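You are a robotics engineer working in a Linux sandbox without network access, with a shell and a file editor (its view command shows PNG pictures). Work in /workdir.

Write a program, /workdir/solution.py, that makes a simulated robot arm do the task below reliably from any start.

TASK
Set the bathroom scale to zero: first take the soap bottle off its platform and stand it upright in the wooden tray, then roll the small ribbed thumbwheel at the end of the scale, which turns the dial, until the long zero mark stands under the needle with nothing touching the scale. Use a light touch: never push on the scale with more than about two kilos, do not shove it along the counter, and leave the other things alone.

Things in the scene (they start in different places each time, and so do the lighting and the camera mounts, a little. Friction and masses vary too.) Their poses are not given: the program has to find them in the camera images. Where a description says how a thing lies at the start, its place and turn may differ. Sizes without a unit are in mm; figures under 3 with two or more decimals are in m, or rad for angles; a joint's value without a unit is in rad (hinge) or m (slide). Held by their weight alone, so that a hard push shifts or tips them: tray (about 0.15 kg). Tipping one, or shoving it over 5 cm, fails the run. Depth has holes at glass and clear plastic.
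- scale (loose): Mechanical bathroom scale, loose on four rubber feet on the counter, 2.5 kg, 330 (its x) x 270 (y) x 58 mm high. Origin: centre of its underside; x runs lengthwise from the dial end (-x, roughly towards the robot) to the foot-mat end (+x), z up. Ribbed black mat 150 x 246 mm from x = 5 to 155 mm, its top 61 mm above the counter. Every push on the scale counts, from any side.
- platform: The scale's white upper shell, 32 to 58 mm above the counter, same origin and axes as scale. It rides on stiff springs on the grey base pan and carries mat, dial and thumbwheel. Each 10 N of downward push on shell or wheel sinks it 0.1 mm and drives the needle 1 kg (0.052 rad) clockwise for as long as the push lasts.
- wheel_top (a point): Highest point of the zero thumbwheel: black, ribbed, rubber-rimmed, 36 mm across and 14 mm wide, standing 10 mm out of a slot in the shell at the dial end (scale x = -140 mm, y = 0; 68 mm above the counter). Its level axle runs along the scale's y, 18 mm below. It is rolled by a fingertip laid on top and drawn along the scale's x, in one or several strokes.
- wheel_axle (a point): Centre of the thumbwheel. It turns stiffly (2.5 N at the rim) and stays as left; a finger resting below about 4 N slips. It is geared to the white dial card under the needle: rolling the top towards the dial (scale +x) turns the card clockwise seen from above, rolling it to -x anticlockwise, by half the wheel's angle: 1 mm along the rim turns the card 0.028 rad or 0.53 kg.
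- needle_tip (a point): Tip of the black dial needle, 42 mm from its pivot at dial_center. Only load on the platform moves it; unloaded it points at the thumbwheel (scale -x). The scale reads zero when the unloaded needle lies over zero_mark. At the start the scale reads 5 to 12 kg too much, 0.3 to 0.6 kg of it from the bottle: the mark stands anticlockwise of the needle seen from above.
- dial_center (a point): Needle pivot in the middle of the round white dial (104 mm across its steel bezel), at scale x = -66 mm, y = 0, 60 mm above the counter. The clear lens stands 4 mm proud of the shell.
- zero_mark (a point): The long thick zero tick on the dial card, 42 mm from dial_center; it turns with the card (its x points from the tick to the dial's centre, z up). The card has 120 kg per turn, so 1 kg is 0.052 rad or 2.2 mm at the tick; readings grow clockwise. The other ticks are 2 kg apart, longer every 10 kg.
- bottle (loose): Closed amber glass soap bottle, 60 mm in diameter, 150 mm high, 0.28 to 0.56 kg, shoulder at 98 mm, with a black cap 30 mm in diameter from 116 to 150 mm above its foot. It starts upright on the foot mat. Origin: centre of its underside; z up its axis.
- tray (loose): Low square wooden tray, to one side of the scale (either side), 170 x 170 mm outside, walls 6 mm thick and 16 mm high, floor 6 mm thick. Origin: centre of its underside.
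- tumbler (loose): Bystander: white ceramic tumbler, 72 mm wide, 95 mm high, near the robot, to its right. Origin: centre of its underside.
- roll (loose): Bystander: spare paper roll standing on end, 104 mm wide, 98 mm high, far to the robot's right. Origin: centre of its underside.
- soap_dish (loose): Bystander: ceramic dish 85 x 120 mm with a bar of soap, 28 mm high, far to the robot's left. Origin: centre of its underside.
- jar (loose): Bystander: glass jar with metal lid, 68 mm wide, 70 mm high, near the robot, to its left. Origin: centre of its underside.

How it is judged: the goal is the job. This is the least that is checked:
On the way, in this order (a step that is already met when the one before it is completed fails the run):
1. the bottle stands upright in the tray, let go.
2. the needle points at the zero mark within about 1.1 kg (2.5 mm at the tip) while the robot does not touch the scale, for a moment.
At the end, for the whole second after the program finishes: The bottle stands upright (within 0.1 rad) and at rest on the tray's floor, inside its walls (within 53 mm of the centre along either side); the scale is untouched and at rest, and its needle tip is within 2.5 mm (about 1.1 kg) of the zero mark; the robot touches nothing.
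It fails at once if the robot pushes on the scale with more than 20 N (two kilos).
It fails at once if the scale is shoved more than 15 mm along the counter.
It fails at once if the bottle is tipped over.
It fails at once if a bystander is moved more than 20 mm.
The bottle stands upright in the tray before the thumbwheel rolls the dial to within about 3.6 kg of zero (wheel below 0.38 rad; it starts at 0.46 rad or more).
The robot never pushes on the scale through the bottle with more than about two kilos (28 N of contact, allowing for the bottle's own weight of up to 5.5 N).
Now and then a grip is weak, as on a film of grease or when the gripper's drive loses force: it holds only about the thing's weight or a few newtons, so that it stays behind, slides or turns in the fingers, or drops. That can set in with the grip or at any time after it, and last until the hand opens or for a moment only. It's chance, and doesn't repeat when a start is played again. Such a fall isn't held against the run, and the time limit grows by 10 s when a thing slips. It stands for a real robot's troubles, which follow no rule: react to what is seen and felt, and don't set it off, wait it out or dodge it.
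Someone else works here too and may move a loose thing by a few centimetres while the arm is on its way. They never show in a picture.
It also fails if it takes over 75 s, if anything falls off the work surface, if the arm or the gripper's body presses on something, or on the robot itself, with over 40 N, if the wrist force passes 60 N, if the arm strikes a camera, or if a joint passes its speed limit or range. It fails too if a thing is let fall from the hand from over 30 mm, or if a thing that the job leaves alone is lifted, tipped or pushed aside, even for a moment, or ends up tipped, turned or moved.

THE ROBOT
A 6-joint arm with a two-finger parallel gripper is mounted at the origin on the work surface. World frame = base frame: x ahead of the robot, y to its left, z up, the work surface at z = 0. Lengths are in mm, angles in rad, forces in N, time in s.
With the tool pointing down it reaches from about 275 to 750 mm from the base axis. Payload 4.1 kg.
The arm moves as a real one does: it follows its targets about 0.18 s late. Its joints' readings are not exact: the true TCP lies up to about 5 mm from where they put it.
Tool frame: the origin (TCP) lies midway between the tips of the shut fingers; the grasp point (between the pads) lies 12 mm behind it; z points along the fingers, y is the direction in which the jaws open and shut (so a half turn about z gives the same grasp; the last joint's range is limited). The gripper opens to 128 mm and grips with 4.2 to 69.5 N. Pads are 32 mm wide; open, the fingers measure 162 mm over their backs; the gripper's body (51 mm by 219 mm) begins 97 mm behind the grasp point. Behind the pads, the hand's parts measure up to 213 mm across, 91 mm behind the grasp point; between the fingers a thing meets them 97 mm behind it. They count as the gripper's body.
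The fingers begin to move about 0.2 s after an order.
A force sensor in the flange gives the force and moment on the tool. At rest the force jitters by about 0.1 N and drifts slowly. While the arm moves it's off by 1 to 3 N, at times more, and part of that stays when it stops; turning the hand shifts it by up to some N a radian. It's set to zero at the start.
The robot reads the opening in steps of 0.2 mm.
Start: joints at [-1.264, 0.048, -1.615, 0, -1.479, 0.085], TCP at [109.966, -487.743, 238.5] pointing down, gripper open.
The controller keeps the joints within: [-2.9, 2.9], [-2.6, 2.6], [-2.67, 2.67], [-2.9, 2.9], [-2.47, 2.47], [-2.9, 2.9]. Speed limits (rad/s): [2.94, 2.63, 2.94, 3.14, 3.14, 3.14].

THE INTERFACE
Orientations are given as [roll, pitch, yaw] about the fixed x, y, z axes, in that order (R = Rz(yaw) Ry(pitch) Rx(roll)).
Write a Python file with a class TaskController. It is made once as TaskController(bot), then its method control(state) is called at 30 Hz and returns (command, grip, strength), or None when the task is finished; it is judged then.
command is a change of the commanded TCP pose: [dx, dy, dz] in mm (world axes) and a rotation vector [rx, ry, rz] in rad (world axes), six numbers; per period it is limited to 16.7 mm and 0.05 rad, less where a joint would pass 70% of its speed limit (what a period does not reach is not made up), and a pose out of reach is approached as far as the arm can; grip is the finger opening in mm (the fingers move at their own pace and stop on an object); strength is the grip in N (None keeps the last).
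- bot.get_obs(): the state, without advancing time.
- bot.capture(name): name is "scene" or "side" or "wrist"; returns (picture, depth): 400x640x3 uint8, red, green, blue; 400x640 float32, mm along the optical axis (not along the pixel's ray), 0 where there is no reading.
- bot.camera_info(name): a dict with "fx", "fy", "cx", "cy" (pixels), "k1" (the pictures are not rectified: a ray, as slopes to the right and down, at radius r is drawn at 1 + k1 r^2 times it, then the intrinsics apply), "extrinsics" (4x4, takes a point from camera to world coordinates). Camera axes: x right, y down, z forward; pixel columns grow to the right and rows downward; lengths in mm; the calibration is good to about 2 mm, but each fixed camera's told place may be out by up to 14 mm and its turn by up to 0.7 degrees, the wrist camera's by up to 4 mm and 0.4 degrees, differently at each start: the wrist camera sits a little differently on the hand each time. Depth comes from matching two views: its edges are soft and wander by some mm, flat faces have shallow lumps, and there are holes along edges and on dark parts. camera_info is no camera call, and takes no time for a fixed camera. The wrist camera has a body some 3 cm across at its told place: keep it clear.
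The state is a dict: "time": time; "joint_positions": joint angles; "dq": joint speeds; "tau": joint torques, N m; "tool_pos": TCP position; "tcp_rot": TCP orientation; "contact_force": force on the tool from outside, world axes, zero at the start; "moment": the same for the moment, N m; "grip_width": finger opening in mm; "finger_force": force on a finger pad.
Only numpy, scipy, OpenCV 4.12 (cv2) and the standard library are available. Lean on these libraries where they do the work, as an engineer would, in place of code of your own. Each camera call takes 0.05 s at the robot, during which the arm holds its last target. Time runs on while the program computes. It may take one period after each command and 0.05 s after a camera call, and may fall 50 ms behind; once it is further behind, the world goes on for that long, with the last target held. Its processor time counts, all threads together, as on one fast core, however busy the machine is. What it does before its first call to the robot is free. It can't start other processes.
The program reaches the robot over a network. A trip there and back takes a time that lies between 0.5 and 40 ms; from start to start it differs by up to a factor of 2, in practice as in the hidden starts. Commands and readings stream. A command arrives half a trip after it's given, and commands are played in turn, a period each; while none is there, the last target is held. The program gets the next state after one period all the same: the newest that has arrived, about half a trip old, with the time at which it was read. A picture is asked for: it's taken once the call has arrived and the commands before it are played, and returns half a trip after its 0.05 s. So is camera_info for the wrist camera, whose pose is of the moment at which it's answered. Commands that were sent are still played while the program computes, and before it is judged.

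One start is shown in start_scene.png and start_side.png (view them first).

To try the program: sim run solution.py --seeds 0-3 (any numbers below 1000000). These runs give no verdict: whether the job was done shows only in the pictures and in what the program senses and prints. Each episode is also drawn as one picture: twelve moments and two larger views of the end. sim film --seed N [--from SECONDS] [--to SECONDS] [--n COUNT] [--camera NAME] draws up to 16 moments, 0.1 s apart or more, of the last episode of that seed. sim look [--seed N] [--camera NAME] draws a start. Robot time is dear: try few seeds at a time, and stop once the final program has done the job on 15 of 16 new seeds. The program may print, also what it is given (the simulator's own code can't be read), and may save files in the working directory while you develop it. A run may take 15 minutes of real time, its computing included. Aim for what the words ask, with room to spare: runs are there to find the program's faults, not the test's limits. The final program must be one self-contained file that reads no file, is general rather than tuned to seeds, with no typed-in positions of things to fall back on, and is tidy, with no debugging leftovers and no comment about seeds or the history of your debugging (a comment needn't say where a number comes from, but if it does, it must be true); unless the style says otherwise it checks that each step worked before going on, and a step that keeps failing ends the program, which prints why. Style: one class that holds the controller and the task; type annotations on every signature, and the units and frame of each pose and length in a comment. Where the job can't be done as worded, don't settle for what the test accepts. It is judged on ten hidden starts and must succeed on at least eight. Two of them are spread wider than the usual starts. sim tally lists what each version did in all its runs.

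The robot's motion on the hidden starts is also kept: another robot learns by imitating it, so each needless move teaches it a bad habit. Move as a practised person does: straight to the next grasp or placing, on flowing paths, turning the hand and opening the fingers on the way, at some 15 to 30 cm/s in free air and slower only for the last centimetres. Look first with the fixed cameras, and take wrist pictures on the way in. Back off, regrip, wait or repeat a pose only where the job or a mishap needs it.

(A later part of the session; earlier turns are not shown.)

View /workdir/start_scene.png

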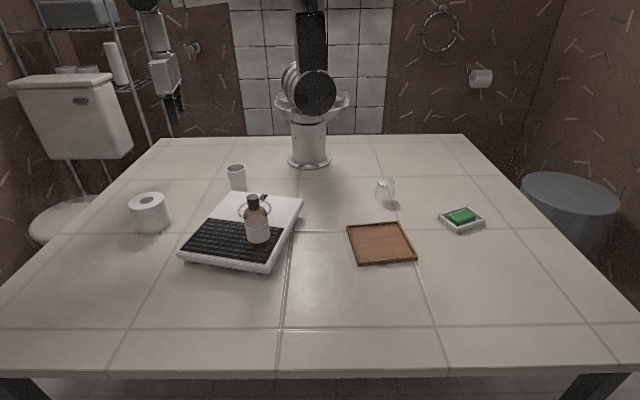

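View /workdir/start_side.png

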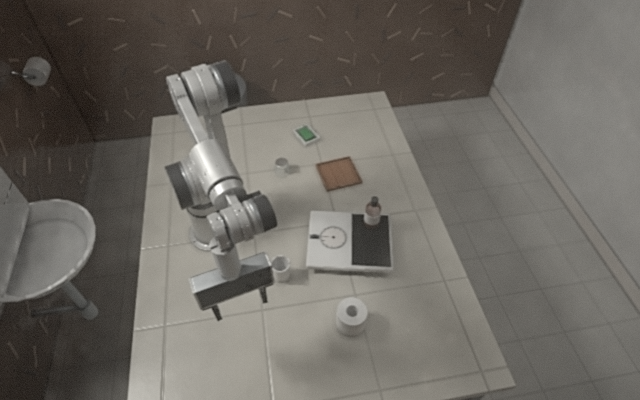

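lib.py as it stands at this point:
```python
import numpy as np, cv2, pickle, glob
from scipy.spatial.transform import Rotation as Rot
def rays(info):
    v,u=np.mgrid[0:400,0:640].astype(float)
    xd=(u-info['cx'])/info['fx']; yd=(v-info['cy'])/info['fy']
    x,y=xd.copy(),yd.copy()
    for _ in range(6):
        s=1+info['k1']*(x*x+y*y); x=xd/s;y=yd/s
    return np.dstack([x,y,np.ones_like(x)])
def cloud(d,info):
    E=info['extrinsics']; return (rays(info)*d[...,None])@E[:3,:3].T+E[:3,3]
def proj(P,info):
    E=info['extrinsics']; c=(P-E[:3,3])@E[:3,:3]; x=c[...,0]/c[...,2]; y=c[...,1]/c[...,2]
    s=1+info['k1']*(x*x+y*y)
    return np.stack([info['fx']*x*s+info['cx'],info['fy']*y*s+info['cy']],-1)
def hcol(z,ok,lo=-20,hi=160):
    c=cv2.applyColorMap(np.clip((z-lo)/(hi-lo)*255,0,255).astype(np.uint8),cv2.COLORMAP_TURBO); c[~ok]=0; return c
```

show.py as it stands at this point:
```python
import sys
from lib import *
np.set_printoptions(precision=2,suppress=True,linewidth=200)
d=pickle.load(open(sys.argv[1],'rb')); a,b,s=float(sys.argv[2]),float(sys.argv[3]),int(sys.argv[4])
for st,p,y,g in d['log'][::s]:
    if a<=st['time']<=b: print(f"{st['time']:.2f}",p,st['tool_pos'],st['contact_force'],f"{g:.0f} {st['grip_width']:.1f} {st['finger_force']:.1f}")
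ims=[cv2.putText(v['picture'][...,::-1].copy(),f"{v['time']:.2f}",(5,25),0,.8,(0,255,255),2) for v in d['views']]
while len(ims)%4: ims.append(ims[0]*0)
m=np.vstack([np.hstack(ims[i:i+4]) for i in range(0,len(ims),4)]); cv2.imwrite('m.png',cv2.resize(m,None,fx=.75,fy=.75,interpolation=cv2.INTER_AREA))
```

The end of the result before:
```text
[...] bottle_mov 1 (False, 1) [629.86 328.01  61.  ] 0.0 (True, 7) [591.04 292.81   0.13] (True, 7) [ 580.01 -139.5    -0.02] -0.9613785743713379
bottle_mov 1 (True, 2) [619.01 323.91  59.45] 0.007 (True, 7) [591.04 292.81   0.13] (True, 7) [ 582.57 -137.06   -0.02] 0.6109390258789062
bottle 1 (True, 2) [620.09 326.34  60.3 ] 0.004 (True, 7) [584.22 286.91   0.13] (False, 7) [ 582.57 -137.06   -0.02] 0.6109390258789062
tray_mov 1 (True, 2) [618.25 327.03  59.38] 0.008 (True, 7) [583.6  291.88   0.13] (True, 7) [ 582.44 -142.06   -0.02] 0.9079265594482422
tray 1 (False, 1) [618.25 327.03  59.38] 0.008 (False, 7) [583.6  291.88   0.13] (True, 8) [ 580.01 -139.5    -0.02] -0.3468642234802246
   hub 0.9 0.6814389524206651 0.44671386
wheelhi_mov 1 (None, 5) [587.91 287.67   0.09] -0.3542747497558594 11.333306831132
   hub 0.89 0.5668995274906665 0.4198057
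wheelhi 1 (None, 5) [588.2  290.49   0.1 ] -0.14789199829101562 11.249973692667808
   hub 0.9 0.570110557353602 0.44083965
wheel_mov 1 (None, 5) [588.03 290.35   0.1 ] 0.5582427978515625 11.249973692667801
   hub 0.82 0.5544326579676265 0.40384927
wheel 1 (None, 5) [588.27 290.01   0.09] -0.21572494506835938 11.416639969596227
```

```bash
cd /workdir; cat > summ.py <<'E'
import sys,os
from lib import *
np.set_printoptions(precision=2,suppress=True,linewidth=200)
full=sys.argv[1]=='v'
for f in sys.argv[2:]:
    d=pickle.load(open(f,'rb')); L=d['log']; print('==',f)
    for e in d['ev']:
        if full or 'dial' in e or 'touch' in e: print('  ',e)
    t=np.array([l[0]['time'] for l in L]); F=np.array([l[0]['contact_force'] for l in L]); ff=np.array([l[0]['finger_force'] for l in L]); w=np.array([l[0]['grip_width'] for l in L]); p=np.array([l[0]['tool_pos'] for l in L])
    h=(ff>5)&(w>20); k=np.flatnonzero(h)
    if len(k): print('   grip peak dF',np.abs(F[k[0]:k[0]+8]-F[k[0]-4:k[0]-1].mean(0)).max(0),'carry Fz',np.median(F[h,2]).round(1),'place peak',F[k[-15:],2].max().round(1),'width',w[h].min(),w[h].max(),'ff',ff[h].min(),ff[h].max())
    k=np.flatnonzero((w<3)&(ff>.2))
    if len(k): 
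        dF=F[k]-F[k[0]-8:k[0]-1].mean(0); print('   wheel |F|max',np.linalg.norm(dF,axis=1).max().round(1),'Fz',dF[::3,2].round(0).astype(int),'2ff/Fz',np.median(2*ff[k]/dF[:,2]).round(2))
E
cat > go.sh <<'E'
cat solution.py harness.py > dev.py; sim run dev.py --seeds $1 | tee last.txt | grep -v -e drawn -e printed; python3 summ.py ${2:-q} $(grep -o 'data/r_[^ ]*pkl' last.txt)
E
bash go.sh 1-4 v
```

```text
seed 1: ran (24.67 s, 0.16 s of it while the program computed)
  peaks (forces smoothed over 0.04 s; joint_speed as a share of its limit): {'wrist_N': 20.93, 'joint_speed': 0.29}
    The bottle is not standing in the tray yet; taking it again.
    Done: the bottle is in the tray and the scale reads +0.17 kg.
    data/r_1290.4_38.9.pkl [  74.5  -18.2 -191.6]
seed 2: ran (19.02 s, 0.16 s of it while the program computed)
  peaks (forces smoothed over 0.04 s; joint_speed as a share of its limit): {'wrist_N': 28.86, 'joint_speed': 0.27}; upsets: ['tray was moved 19 mm at 6.5 s']
    The bottle is not standing in the tray yet; taking it again.
    Done: the bottle is in the tray and the scale reads +0.17 kg.
    data/r_1272.8_48.5.pkl [  76.2  -21.8 -193.5]
seed 3: ran (19.87 s, 0.23 s of it while the program computed)
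  peaks (forces smoothed over 0.04 s; joint_speed as a share of its limit): {'wrist_N': 23.99, 'joint_speed': 0.24}; upsets: ['tray was moved 25 mm at 5.8 s']
    The bottle is not standing in the tray yet; taking it again.
    Done: the bottle is in the tray and the scale reads +0.00 kg.
    data/r_1292.4_50.1.pkl [  73.2  -21.1 -191.5]
seed 4: ran (21.2 s, 0.16 s of it while the program computed)
  peaks (forces smoothed over 0.04 s; joint_speed as a share of its limit): {'wrist_N': 20.76, 'joint_speed': 0.21}
    The bottle is not standing in the tray yet; taking it again.
    Done: the bottle is in the tray and the scale reads -0.33 kg.
    data/r_1315.0_38.3.pkl [  71.8  -21.  -195.3]
4 run
== data/r_1290.4_38.9.pkl
   0.17 scale True [6.00649e+02 2.96538e+02 1.00000e-01]
   0.17 tray True [ 5.99875e+02 -1.34998e+02 -2.50000e-02] 0.0
   3.67 bottle True [619.151 325.186  59.314] 0.016 hang 196.085
   4.12 bottle True [619.706 326.467  59.808] 0.01 hang 194.682
   4.12 scale True [5.83486e+02 2.92303e+02 1.00000e-01]
   4.82 bottle True [621.379 327.918  60.212] 0.059 hang 64.198
   5.88 bottle True [599.49  313.956  69.705] 0.294 hang 55.881
   7.71 bottle True [580.721 -19.401  50.847] 0.345 hang 56.281
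   7.71 tray True [ 5.82131e+02 -1.44558e+02 -2.50000e-02] -0.51
   8.53 bottle True [ 559.999 -145.957   16.905] 0.325 hang 55.902
   9.39 bottle True [ 570.075 -146.154    4.65 ] 0.212 hang 55.674
   9.39 tray True [ 5.82318e+02 -1.37060e+02 -2.50000e-02] -0.908
   9.78 bottle True [ 585.218 -143.919    5.029] 0.037 hang 58.386
   10.81 bottle True [ 582.591 -144.251    4.746] 0.016 hang 190.781
   10.81 scale False [5.83486e+02 2.92303e+02 1.00000e-01]
   11.47 bottle True [ 584.981 -144.005    4.629] 0.025 hang 71.334
   12.50 bottle True [ 583.006 -143.29    15.831] 0.071 hang 67.327
   12.56 bottle True [ 584.506 -142.626   22.807] 0.069 hang 67.311
   12.56 tray True [ 5.82318e+02 -1.37060e+02 -2.50000e-02] -0.028
   13.02 bottle True [ 584.827 -135.763   16.739] 0.065 hang 67.303
   14.47 bottle True [ 584.104 -136.818    5.087] 0.009 hang 115.241
   14.47 tray True [ 5.82255e+02 -1.39559e+02 -2.50000e-02] -0.722
   16.17 dial [5.87579e+02 2.91221e+02 1.13000e-01] -0.623 kg 10.917
   16.82 dial [5.88349e+02 2.92351e+02 1.18000e-01] -0.187 kg 10.833
   17.99 touch 0.133 dz -0.428 ff 0.412
   20.55 dial [5.88142e+02 2.90440e+02 1.00000e-01] -0.281 kg 0.5
   21.08 dial [5.88516e+02 2.92387e+02 1.18000e-01] -0.237 kg 0.167
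   22.28 touch 0.275 dz -0.573 ff 0.465
   23.37 dial [5.88091e+02 2.91718e+02 1.13000e-01] -0.376 kg 0.167
   grip peak dF [1.14 1.04 5.75] carry Fz -3.6 place peak 25.5 width 59.109 59.291999999999994 ff 19.95428066700697 19.99992317520082
   wheel |F|max 10.7 Fz [1 5 5 6 8 9 8 8 7 7 6 5 6 7 7 6 8 8 8 9 9 4 2 4 4 6 6 7 3] 2ff/Fz 1.04
== data/r_1272.8_48.5.pkl
   0.17 scale True [ 6.03066e+02 -1.83765e+02 -3.25000e-01]
   0.17 tray True [ 5.95512e+02  3.02089e+02 -1.25000e-01] 0.0
   2.23 bottle True [ 638.893 -280.225   58.762] 0.006 hang 194.053
   2.71 bottle True [ 637.429 -280.278   59.669] 0.02 hang 192.39
   2.71 scale True [ 5.95134e+02 -1.91644e+02 -3.25000e-01]
   3.36 bottle True [ 639.999 -279.566   60.281] 0.059 hang 64.361
   4.42 bottle True [ 617.484 -264.115   69.733] 0.288 hang 56.056
   6.90 bottle True [586.29  191.518  45.822] 0.268 hang 56.297
   6.90 tray True [ 6.11006e+02  2.85024e+02 -1.25000e-01] -2.243
   7.56 bottle True [590.627 288.343  11.463] 0.302 hang 56.175
   7.91 bottle True [589.177 291.291   4.969] 0.313 hang 56.425
   7.91 tray True [ 6.10382e+02  2.80063e+02 -1.25000e-01] -0.949
   8.96 bottle True [609.94  283.902   4.974] 0.019 hang 187.75
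   8.96 scale False [ 5.95134e+02 -1.91644e+02 -3.25000e-01]
   9.18 bottle True [610.397 284.756   5.158] 0.012 hang 165.421
   9.18 scale False [ 5.95134e+02 -1.91644e+02 -3.25000e-01]
   9.93 bottle True [611.649 284.6     5.332] 0.041 hang 71.642
   10.96 bottle True [610.378 284.439  16.868] 0.104 hang 66.762
   11.01 bottle True [611.607 285.097  22.888] 0.076 hang 66.739
   11.01 tray True [ 6.10382e+02  2.80063e+02 -1.25000e-01] -1.08
   11.46 bottle True [611.982 280.3    16.438] 0.09 hang 66.736
   12.42 bottle True [611.206 280.746   5.281] 0.012 hang 109.54
   12.42 tray True [ 6.10382e+02  2.80063e+02 -1.25000e-01] -1.167
   14.17 dial [ 5.99510e+02 -1.96973e+02 -3.40000e-01] -0.031 kg 5.5
   14.86 dial [ 6.00522e+02 -1.94680e+02 -3.32000e-01] -0.65 kg 5.333
   15.96 touch 0.695 dz -0.115 ff 0.561
   17.73 dial [ 6.00194e+02 -1.95337e+02 -3.40000e-01] -0.569 kg 0.167
   grip peak dF [1.64 3.73 5.13] carry Fz -3.1 place peak 20.8 width 59.291999999999994 59.291999999999994 ff 19.963673427700996 20.016111116856337
   wheel |F|max 9.4 Fz [1 4 4 5 5 5 6 7 7 8 8 8 8 7] 2ff/Fz 1.05
== data/r_1292.4_50.1.pkl
   0.17 scale True [5.88329e+02 1.50681e+02 1.75000e-01]
   0.17 tray True [ 6.2e+02 -2.4e+02 -7.5e-02] 0.0
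   3.09 bottle True [622.477 136.791  58.658] 0.003 hang 195.681
   3.58 bottle True [622.337 137.418  59.226] 0.017 hang 192.554
   3.58 scale True [5.76455e+02 1.46043e+02 1.75000e-01]
   4.25 bottle True [624.675 138.501  59.736] 0.047 hang 63.452
   5.31 bottle True [604.341 122.085  70.506] 0.28 hang 55.2
   6.70 bottle True [ 600.873 -127.673   54.879] 0.305 hang 55.16
   6.70 tray True [ 5.98313e+02 -2.28342e+02 -7.50000e-02] -1.561
   7.43 bottle True [ 581.15  -231.37    14.697] 0.27 hang 55.164
   8.26 bottle True [ 586.391 -231.72     5.084] 0.219 hang 54.936
   8.26 tray True [ 5.98936e+02 -2.23381e+02 -1.25000e-01] -1.493
   8.66 bottle True [ 601.386 -227.839    5.9  ] 0.038 hang 57.422
   9.68 bottle True [ 598.617 -228.028    4.255] 0.011 hang 192.676
   9.68 scale False [5.76455e+02 1.46043e+02 1.75000e-01]
   10.34 bottle True [ 601.403 -227.722    5.533] 0.033 hang 71.588
   11.38 bottle True [ 599.96  -226.728   16.622] 0.068 hang 66.449
   11.43 bottle True [ 601.235 -226.555   22.437] 0.071 hang 66.403
   11.43 tray True [ 5.98936e+02 -2.23381e+02 -1.25000e-01] -1.66
   11.89 bottle True [ 602.022 -221.934   14.76 ] 0.068 hang 66.407
   12.85 bottle True [ 600.549 -222.361    5.224] 0.015 hang 106.387
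   12.85 tray True [ 5.98624e+02 -2.25862e+02 -1.25000e-01] -1.598
   14.41 dial [5.81502e+02 1.43696e+02 1.57000e-01] -1.327 kg 9.25
   15.11 dial [5.82325e+02 1.43763e+02 1.57000e-01] -0.947 kg 9.333
   16.18 touch -0.312 dz 0.146 ff 0.716
   18.49 dial [5.82029e+02 1.43953e+02 1.61000e-01] -0.916 kg 0.0
   grip peak dF [1.33 1.83 5.96] carry Fz -4.1 place peak 31.6 width 59.658 59.658 ff 19.98151123523712 20.017390474677086
   wheel |F|max 10.3 Fz [ 1  6  7  8  7  7  7  6  6  6  5  7  8  7  8  9  9 10 10] 2ff/Fz 1.0
== data/r_1315.0_38.3.pkl
   0.17 scale True [ 5.91171e+02 -2.22217e+02 -2.75000e-01]
   0.17 tray True [ 6.30141e+02  1.22612e+02 -1.00000e-01] 0.0
   2.26 bottle True [ 623.292 -231.964   59.257] 0.008 hang 193.71
   2.74 bottle True [ 624.255 -231.128   60.174] 0.016 hang 191.336
   2.74 scale True [ 5.81547e+02 -2.19501e+02 -2.75000e-01]
   3.40 bottle True [ 627.365 -230.832   60.169] 0.064 hang 62.711
   4.42 bottle True [ 596.131 -213.828   69.666] 0.403 hang 56.745
   5.67 bottle True [607.98   10.215  60.34 ] 0.305 hang 56.667
   5.67 tray True [ 6.34867e+02  1.19625e+02 -1.00000e-01] -1.318
   6.42 bottle True [609.347 124.846  14.502] 0.369 hang 56.673
   7.22 bottle True [613.007 124.526   4.606] 0.333 hang 56.585
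   7.22 tray True [ 6.36855e+02  1.14401e+02 -1.00000e-01] -0.606
   8.27 bottle True [635.367 119.188   5.311] 0.017 hang 187.06
   8.27 scale False [ 5.81547e+02 -2.19501e+02 -2.75000e-01]
   8.49 bottle True [635.86  119.537   5.081] 0.003 hang 165.859
   8.49 scale False [ 5.81547e+02 -2.19501e+02 -2.75000e-01]
   9.24 bottle True [637.753 119.838   5.115] 0.039 hang 71.968
   10.23 bottle True [636.124 119.407  16.528] 0.097 hang 67.455
   10.28 bottle True [637.412 119.408  22.683] 0.09 hang 67.406
   10.28 tray True [ 6.34367e+02  1.14650e+02 -1.00000e-01] -0.566
   10.77 bottle True [635.928 114.316  14.393] 0.081 hang 67.424
   12.03 bottle True [635.578 115.02    5.256] 0.004 hang 109.261
   12.03 tray True [ 6.34367e+02  1.14650e+02 -1.00000e-01] -0.367
   13.44 dial [ 5.87313e+02 -2.24124e+02 -2.84000e-01] 0.247 kg 6.083
   14.13 dial [ 5.87006e+02 -2.23202e+02 -2.79000e-01] -0.21 kg 6.0
   15.30 touch 0.282 dz -0.63 ff 1.007
   17.18 dial [ 5.87188e+02 -2.20285e+02 -2.44000e-01] -0.389 kg -0.5
   17.66 dial [ 5.87011e+02 -2.22123e+02 -2.66000e-01] -0.304 kg 0.0
   18.82 touch 0.206 dz -0.504 ff 0.316
   19.90 dial [ 5.87002e+02 -2.20898e+02 -2.53000e-01] -0.297 kg -0.333
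   grip peak dF [2.35 3.85 5.91] carry Fz -4.0 place peak 12.9 width 59.475 59.658 ff 13.058711998164654 20.021416693925858
   wheel |F|max 10.3 Fz [0 5 6 7 7 6 8 6 6 7 7 8 9 9 9 0 4 4 4 4 5 4] 2ff/Fz 0.97
```

```bash
cd /workdir; python3 show.py data/r_1292.4_50.1.pkl 6.7 8.4 1; python3 show.py data/r_1315.0_38.3.pkl 16.2 17.8 1
```

View /workdir/m.png

```text
6.73 [ 619.61 -165.74  101.27] [ 620.69 -138.08  106.87] [-2.27 -0.43 -4.2 ] 0 59.7 20.0
6.77 [ 618.29 -171.77   99.83] [ 620.6  -143.43  105.7 ] [-1.92 -0.07 -4.14] 0 59.7 20.0
6.80 [ 616.63 -177.7    98.35] [ 620.52 -147.87  104.64] [-2.79 -1.05 -5.16] 0 59.7 20.0
6.83 [ 614.75 -183.55   96.84] [ 620.45 -151.93  103.73] [-3.73  0.34 -4.77] 0 59.7 20.0
6.87 [ 612.69 -189.34   95.31] [ 620.31 -156.03  102.8 ] [-2.36  0.56 -5.08] 0 59.7 20.0
6.90 [ 610.57 -195.11   93.78] [ 620.   -160.43  101.89] [-2.18  0.78 -5.04] 0 59.7 20.0
6.93 [ 608.44 -200.87   92.21] [ 619.47 -165.32  100.92] [-1.75  0.59 -4.15] 0 59.7 20.0
6.97 [ 606.35 -206.55   90.35] [ 618.53 -170.6    99.78] [-2.01  1.8  -4.58] 0 59.7 20.0
7.00 [ 604.31 -212.08   88.05] [ 617.29 -176.19   98.63] [-1.42  0.1  -3.88] 0 59.7 20.0
7.03 [ 602.36 -217.36   85.15] [ 615.68 -181.99   97.32] [-2.02 -0.74 -4.57] 0 59.7 20.0
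7.07 [ 600.64 -222.03   81.55] [ 613.84 -187.92   96.04] [-2.07 -0.66 -3.15] 0 59.7 20.0
7.10 [ 599.39 -225.41   77.53] [ 611.73 -193.82   94.5 ] [-1.66  0.41 -4.4 ] 0 59.7 20.0
7.13 [ 598.65 -227.42   73.43] [ 609.53 -199.72   92.81] [-1.4   0.12 -6.3 ] 0 59.7 20.0
7.17 [ 598.35 -228.23   69.68] [ 607.39 -205.49   90.82] [-3.43 -0.87 -4.55] 0 59.7 20.0
7.20 [ 598.31 -228.34   66.61] [ 605.44 -210.94   88.53] [-3.   -1.02 -3.75] 0 59.7 20.0
7.23 [ 598.31 -228.34   64.32] [ 603.7  -215.93   85.82] [-2.18 -2.05 -3.95] 0 59.7 20.0
7.27 [ 598.31 -228.34   62.84] [ 602.16 -220.18   82.64] [-3.36 -1.58 -4.12] 0 59.7 20.0
7.30 [ 598.31 -228.34   62.22] [ 600.81 -223.49   79.04] [-3.19 -1.8  -4.52] 0 59.7 20.0
7.33 [ 598.31 -228.34   61.93] [ 599.64 -225.78   75.28] [-4.39 -2.28 -3.31] 0 59.7 20.0
7.37 [ 598.31 -228.34   61.53] [ 598.59 -227.06   71.48] [-2.75 -1.3  -4.36] 0 59.7 20.0
7.47 [ 598.31 -228.34   61.13] [ 596.61 -227.52   62.72] [-2.78  0.61 -5.26] 0 59.7 20.0
7.50 [ 598.31 -228.34   60.73] [ 596.35 -227.42   61.16] [-2.43 -0.39 -5.36] 0 59.7 20.0
7.53 [ 598.31 -228.34   60.33] [ 596.45 -227.44   60.42] [-2.55 -0.5  -5.36] 0 59.7 20.0
7.57 [ 598.31 -228.34   59.93] [ 596.86 -227.49   60.24] [-2.56 -0.46 -5.11] 0 59.7 20.0
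7.60 [ 598.31 -228.34   59.53] [ 597.32 -227.63   60.29] [-2.73 -0.66 -3.81] 0 59.7 20.0
7.63 [ 598.31 -228.34   59.13] [ 597.77 -227.72   60.44] [-2.28 -0.14 -4.46] 0 59.7 20.0
7.67 [ 598.31 -228.34   58.73] [ 598.15 -227.84   60.57] [-2.9  -0.31 -3.87] 0 59.7 20.0
7.70 [ 598.31 -228.34   58.33] [ 598.47 -227.91   60.66] [-2.88 -0.49 -3.99] 0 59.7 20.0
7.73 [ 598.31 -228.34   57.93] [ 598.79 -228.     60.72] [-2.57 -0.57 -3.81] 0 59.7 20.0
7.77 [ 598.31 -228.34   57.53] [ 599.04 -228.13   60.67] [-2.76 -0.27 -4.19] 0 59.7 20.0
7.80 [ 598.31 -228.34   57.13] [ 599.23 -228.16   60.58] [-2.93 -0.85 -4.27] 0 59.7 20.0
7.83 [ 598.31 -228.34   56.73] [ 599.34 -228.2    60.45] [-2.71 -0.39 -4.33] 0 59.7 20.0
7.87 [ 598.31 -228.34   56.33] [ 599.39 -228.19   60.2 ] [-2.83 -0.51 -1.29] 0 59.7 20.0
7.90 [ 598.31 -228.34   59.58] [ 599.53 -228.26   60.08] [-3.66 -0.1   9.59] 128 59.7 20.0
7.93 [ 598.31 -228.34   59.58] [ 599.57 -228.25   60.02] [-4.58 -0.29 15.11] 128 59.7 20.0
7.97 [ 598.31 -228.34   59.58] [ 599.59 -228.29   60.  ] [-4.88  0.54 16.93] 128 59.7 20.0
8.00 [ 598.31 -228.34   59.58] [ 599.56 -228.35   59.99] [-5.2   0.72 16.57] 128 59.7 20.0
8.03 [ 598.31 -228.34   59.58] [ 599.61 -228.3    60.02] [-5.11  0.39 13.9 ] 128 59.7 20.0
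8.07 [ 598.31 -228.34   59.58] [ 599.64 -228.35   60.1 ] [-4.09  0.72  9.35] 128 59.7 20.0
8.10 [ 598.31 -228.34   59.58] [ 599.58 -228.3    60.08] [-3.32  0.53  6.29] 128 59.7 20.0
8.13 [ 598.31 -228.34   59.58] [ 599.53 -228.27   60.02] [-3.16 -0.47 -0.54] 128 61.1 0.0
8.17 [ 598.31 -228.34   59.58] [ 599.54 -228.29   60.04] [-2.75 -0.28 -0.72] 128 65.5 0.0
8.20 [ 597.78 -228.49   59.83] [ 599.43 -228.27   60.02] [-2.98 -0.45 -1.11] 128 71.2 0.0
8.29 [ 596.91 -228.74   60.23] [ 599.12 -228.16   60.03] [-2.84 -0.29 -0.61] 128 89.5 0.0
8.32 [ 595.22 -229.22   61.  ] [ 599.06 -228.15   60.04] [-3.04 -0.42 -1.1 ] 128 96.4 0.0
8.36 [ 592.83 -229.89   62.11] [ 599.02 -228.13   60.02] [-2.8  -0.4  -0.61] 128 103.4 0.0
8.39 [ 589.95 -230.71   63.79] [ 598.81 -228.13   59.91] [-2.75 -0.9  -0.34] 128 110.5 0.0
16.22 [ 457.2  -185.98   66.75] [ 454.22 -185.26   66.47] [ 0.9  -1.5   6.92] 0 0.4 3.5
16.25 [ 457.64 -186.11   66.75] [ 454.52 -185.35   66.51] [-0.13 -2.46  7.81] 0 0.4 3.9
16.28 [ 458.07 -186.23   66.75] [ 454.87 -185.46   66.56] [ 0.37 -2.85  7.66] 0 0.4 3.8
16.32 [ 458.5  -186.35   66.75] [ 455.24 -185.57   66.57] [ 0.45 -3.63  7.29] 0 0.4 3.7
16.35 [ 458.5  -186.35   66.75] [ 455.69 -185.7    66.61] [-0.01 -3.61  7.26] 0 0.4 3.7
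16.38 [ 458.5  -186.35   66.75] [ 456.13 -185.88   66.66] [ 0.24 -3.49  7.57] 0 0.4 3.8
16.42 [ 458.5  -186.35   66.76] [ 456.6  -185.97   66.67] [ 0.01 -3.32  8.52] 0 0.4 3.9
16.45 [ 458.5  -186.35   66.76] [ 457.02 -186.14   66.67] [ 0.71 -2.77  8.83] 0 0.5 4.2
16.48 [ 458.5  -186.35   66.77] [ 457.41 -186.22   66.66] [ 1.07 -0.95  9.51] 0 0.5 4.4
16.52 [ 458.5  -186.35   66.77] [ 457.72 -186.32   66.65] [ 1.43 -0.97  9.34] 0 0.5 4.6
16.55 [ 458.5  -186.35   66.78] [ 457.91 -186.38   66.65] [ 1.66 -0.83  9.63] 0 0.5 4.7
16.58 [ 458.5  -186.35   66.78] [ 458.01 -186.4    66.63] [ 1.81 -1.12  8.77] 0 0.5 4.5
16.62 [ 458.5  -186.35   67.38] [ 458.04 -186.44   66.62] [ 1.5  -0.88  8.91] 0 0.5 4.6
16.65 [ 458.5  -186.35   68.38] [ 458.07 -186.4    66.61] [ 1.83 -0.59  9.1 ] 0 0.5 4.6
16.68 [ 458.5  -186.35   70.3 ] [ 458.02 -186.42   66.61] [ 2.1  -0.56  9.42] 0 0.5 4.6
16.72 [ 458.5  -186.35   73.03] [ 458.01 -186.41   66.63] [ 2.24 -0.56  8.8 ] 0 0.5 4.4
16.75 [ 458.5  -186.35   76.53] [ 457.98 -186.42   66.7 ] [ 3.19 -1.49  7.59] 0 0.5 3.8
16.78 [ 458.5  -186.35   80.29] [ 457.91 -186.35   66.85] [ 5.14 -1.89  3.55] 0 0.5 1.9
16.82 [ 458.5  -186.35   83.31] [ 457.76 -186.31   67.35] [ 4.92 -1.95 -0.04] 0 0.5 0.0
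16.85 [ 458.5  -186.35   85.54] [ 457.18 -186.16   68.27] [ 4.82 -1.8  -0.54] 0 0.5 0.0
16.88 [ 458.5  -186.35   86.96] [ 456.54 -185.96   69.82] [ 4.03 -1.19 -1.01] 0 0.5 0.0
16.92 [ 458.5  -186.35   87.56] [ 456.25 -185.85   72.12] [ 5.07 -2.2  -0.91] 0 0.5 0.0
16.95 [ 458.5  -186.35   87.79] [ 456.42 -185.91   75.01] [ 4.51 -1.31  0.01] 0 0.5 0.0
16.98 [ 458.5  -186.35   87.79] [ 457.11 -186.12   78.25] [ 4.44 -2.27  0.61] 0 0.5 0.0
17.02 [ 458.5  -186.35   87.79] [ 458.07 -186.45   81.49] [ 6.38 -1.92  0.27] 0 0.5 0.0
17.05 [ 458.5  -186.35   87.79] [ 459.1  -186.73   84.39] [ 6.02 -1.14  1.15] 0 0.5 0.0
17.08 [ 458.5  -186.35   87.79] [ 460.   -187.02   86.77] [ 5.46 -1.59  0.84] 0 0.5 0.0
17.12 [ 458.12 -186.36   87.33] [ 460.51 -187.16   88.35] [ 3.98 -2.34  0.94] 0 0.5 0.0
17.21 [ 457.49 -186.38   86.57] [ 460.14 -187.07   89.43] [ 4.71 -2.15  0.15] 0 0.5 0.0
17.24 [ 456.28 -186.41   85.08] [ 459.77 -186.95   89.21] [ 5.47 -2.34  0.34] 0 0.5 0.0
17.27 [ 454.71 -186.45   82.86] [ 459.46 -186.86   88.87] [ 4.84 -2.78  0.29] 0 0.5 0.0
17.31 [ 453.1  -186.5    79.79] [ 458.99 -186.68   88.34] [ 4.73 -1.96  0.48] 0 0.5 0.0
17.34 [ 452.14 -186.52   76.74] [ 458.38 -186.52   87.68] [ 5.16 -1.41  0.69] 0 0.5 0.0
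17.38 [ 451.82 -186.53   74.31] [ 457.83 -186.42   86.77] [ 5.46 -1.54  1.36] 0 0.5 0.0
17.41 [ 451.8  -186.53   72.67] [ 457.27 -186.37   85.41] [ 5.55 -2.55  0.83] 0 0.5 0.0
17.44 [ 451.8  -186.53   71.99] [ 456.38 -186.4    83.54] [ 5.97 -1.85  0.66] 0 0.5 0.0
17.48 [ 451.8  -186.53   71.61] [ 455.18 -186.34   81.27] [ 6.34 -2.43 -0.04] 0 0.5 0.0
17.51 [ 451.8  -186.53   71.61] [ 453.78 -186.24   78.89] [ 5.68 -1.23  0.74] 0 0.5 0.0
17.54 [ 451.8  -186.53   71.61] [ 452.25 -186.07   76.53] [ 4.56 -1.22  0.11] 0 0.5 0.0
17.57 [ 451.8  -186.53   71.61] [ 450.97 -185.9    74.47] [ 5.71 -1.3   0.14] 0 0.5 0.0
17.61 [ 451.85 -186.13   71.64] [ 450.11 -185.78   72.9 ] [ 5.29 -1.95  0.15] 0 0.5 0.0
17.69 [ 451.92 -185.53   71.68] [ 449.92 -185.92   71.14] [ 5.86 -1.73 -0.03] 0 0.5 0.0
17.73 [ 451.94 -185.3    71.7 ] [ 450.29 -186.07   71.01] [ 5.41 -1.54 -0.22] 0 0.5 0.0
17.76 [ 451.94 -185.3    71.53] [ 450.73 -186.2    71.09] [ 6.09 -1.87  0.29] 0 0.5 0.0
17.79 [ 451.94 -185.3    71.36] [ 451.11 -186.32   71.25] [ 5.64 -1.54  0.1 ] 0 0.5 0.0
```

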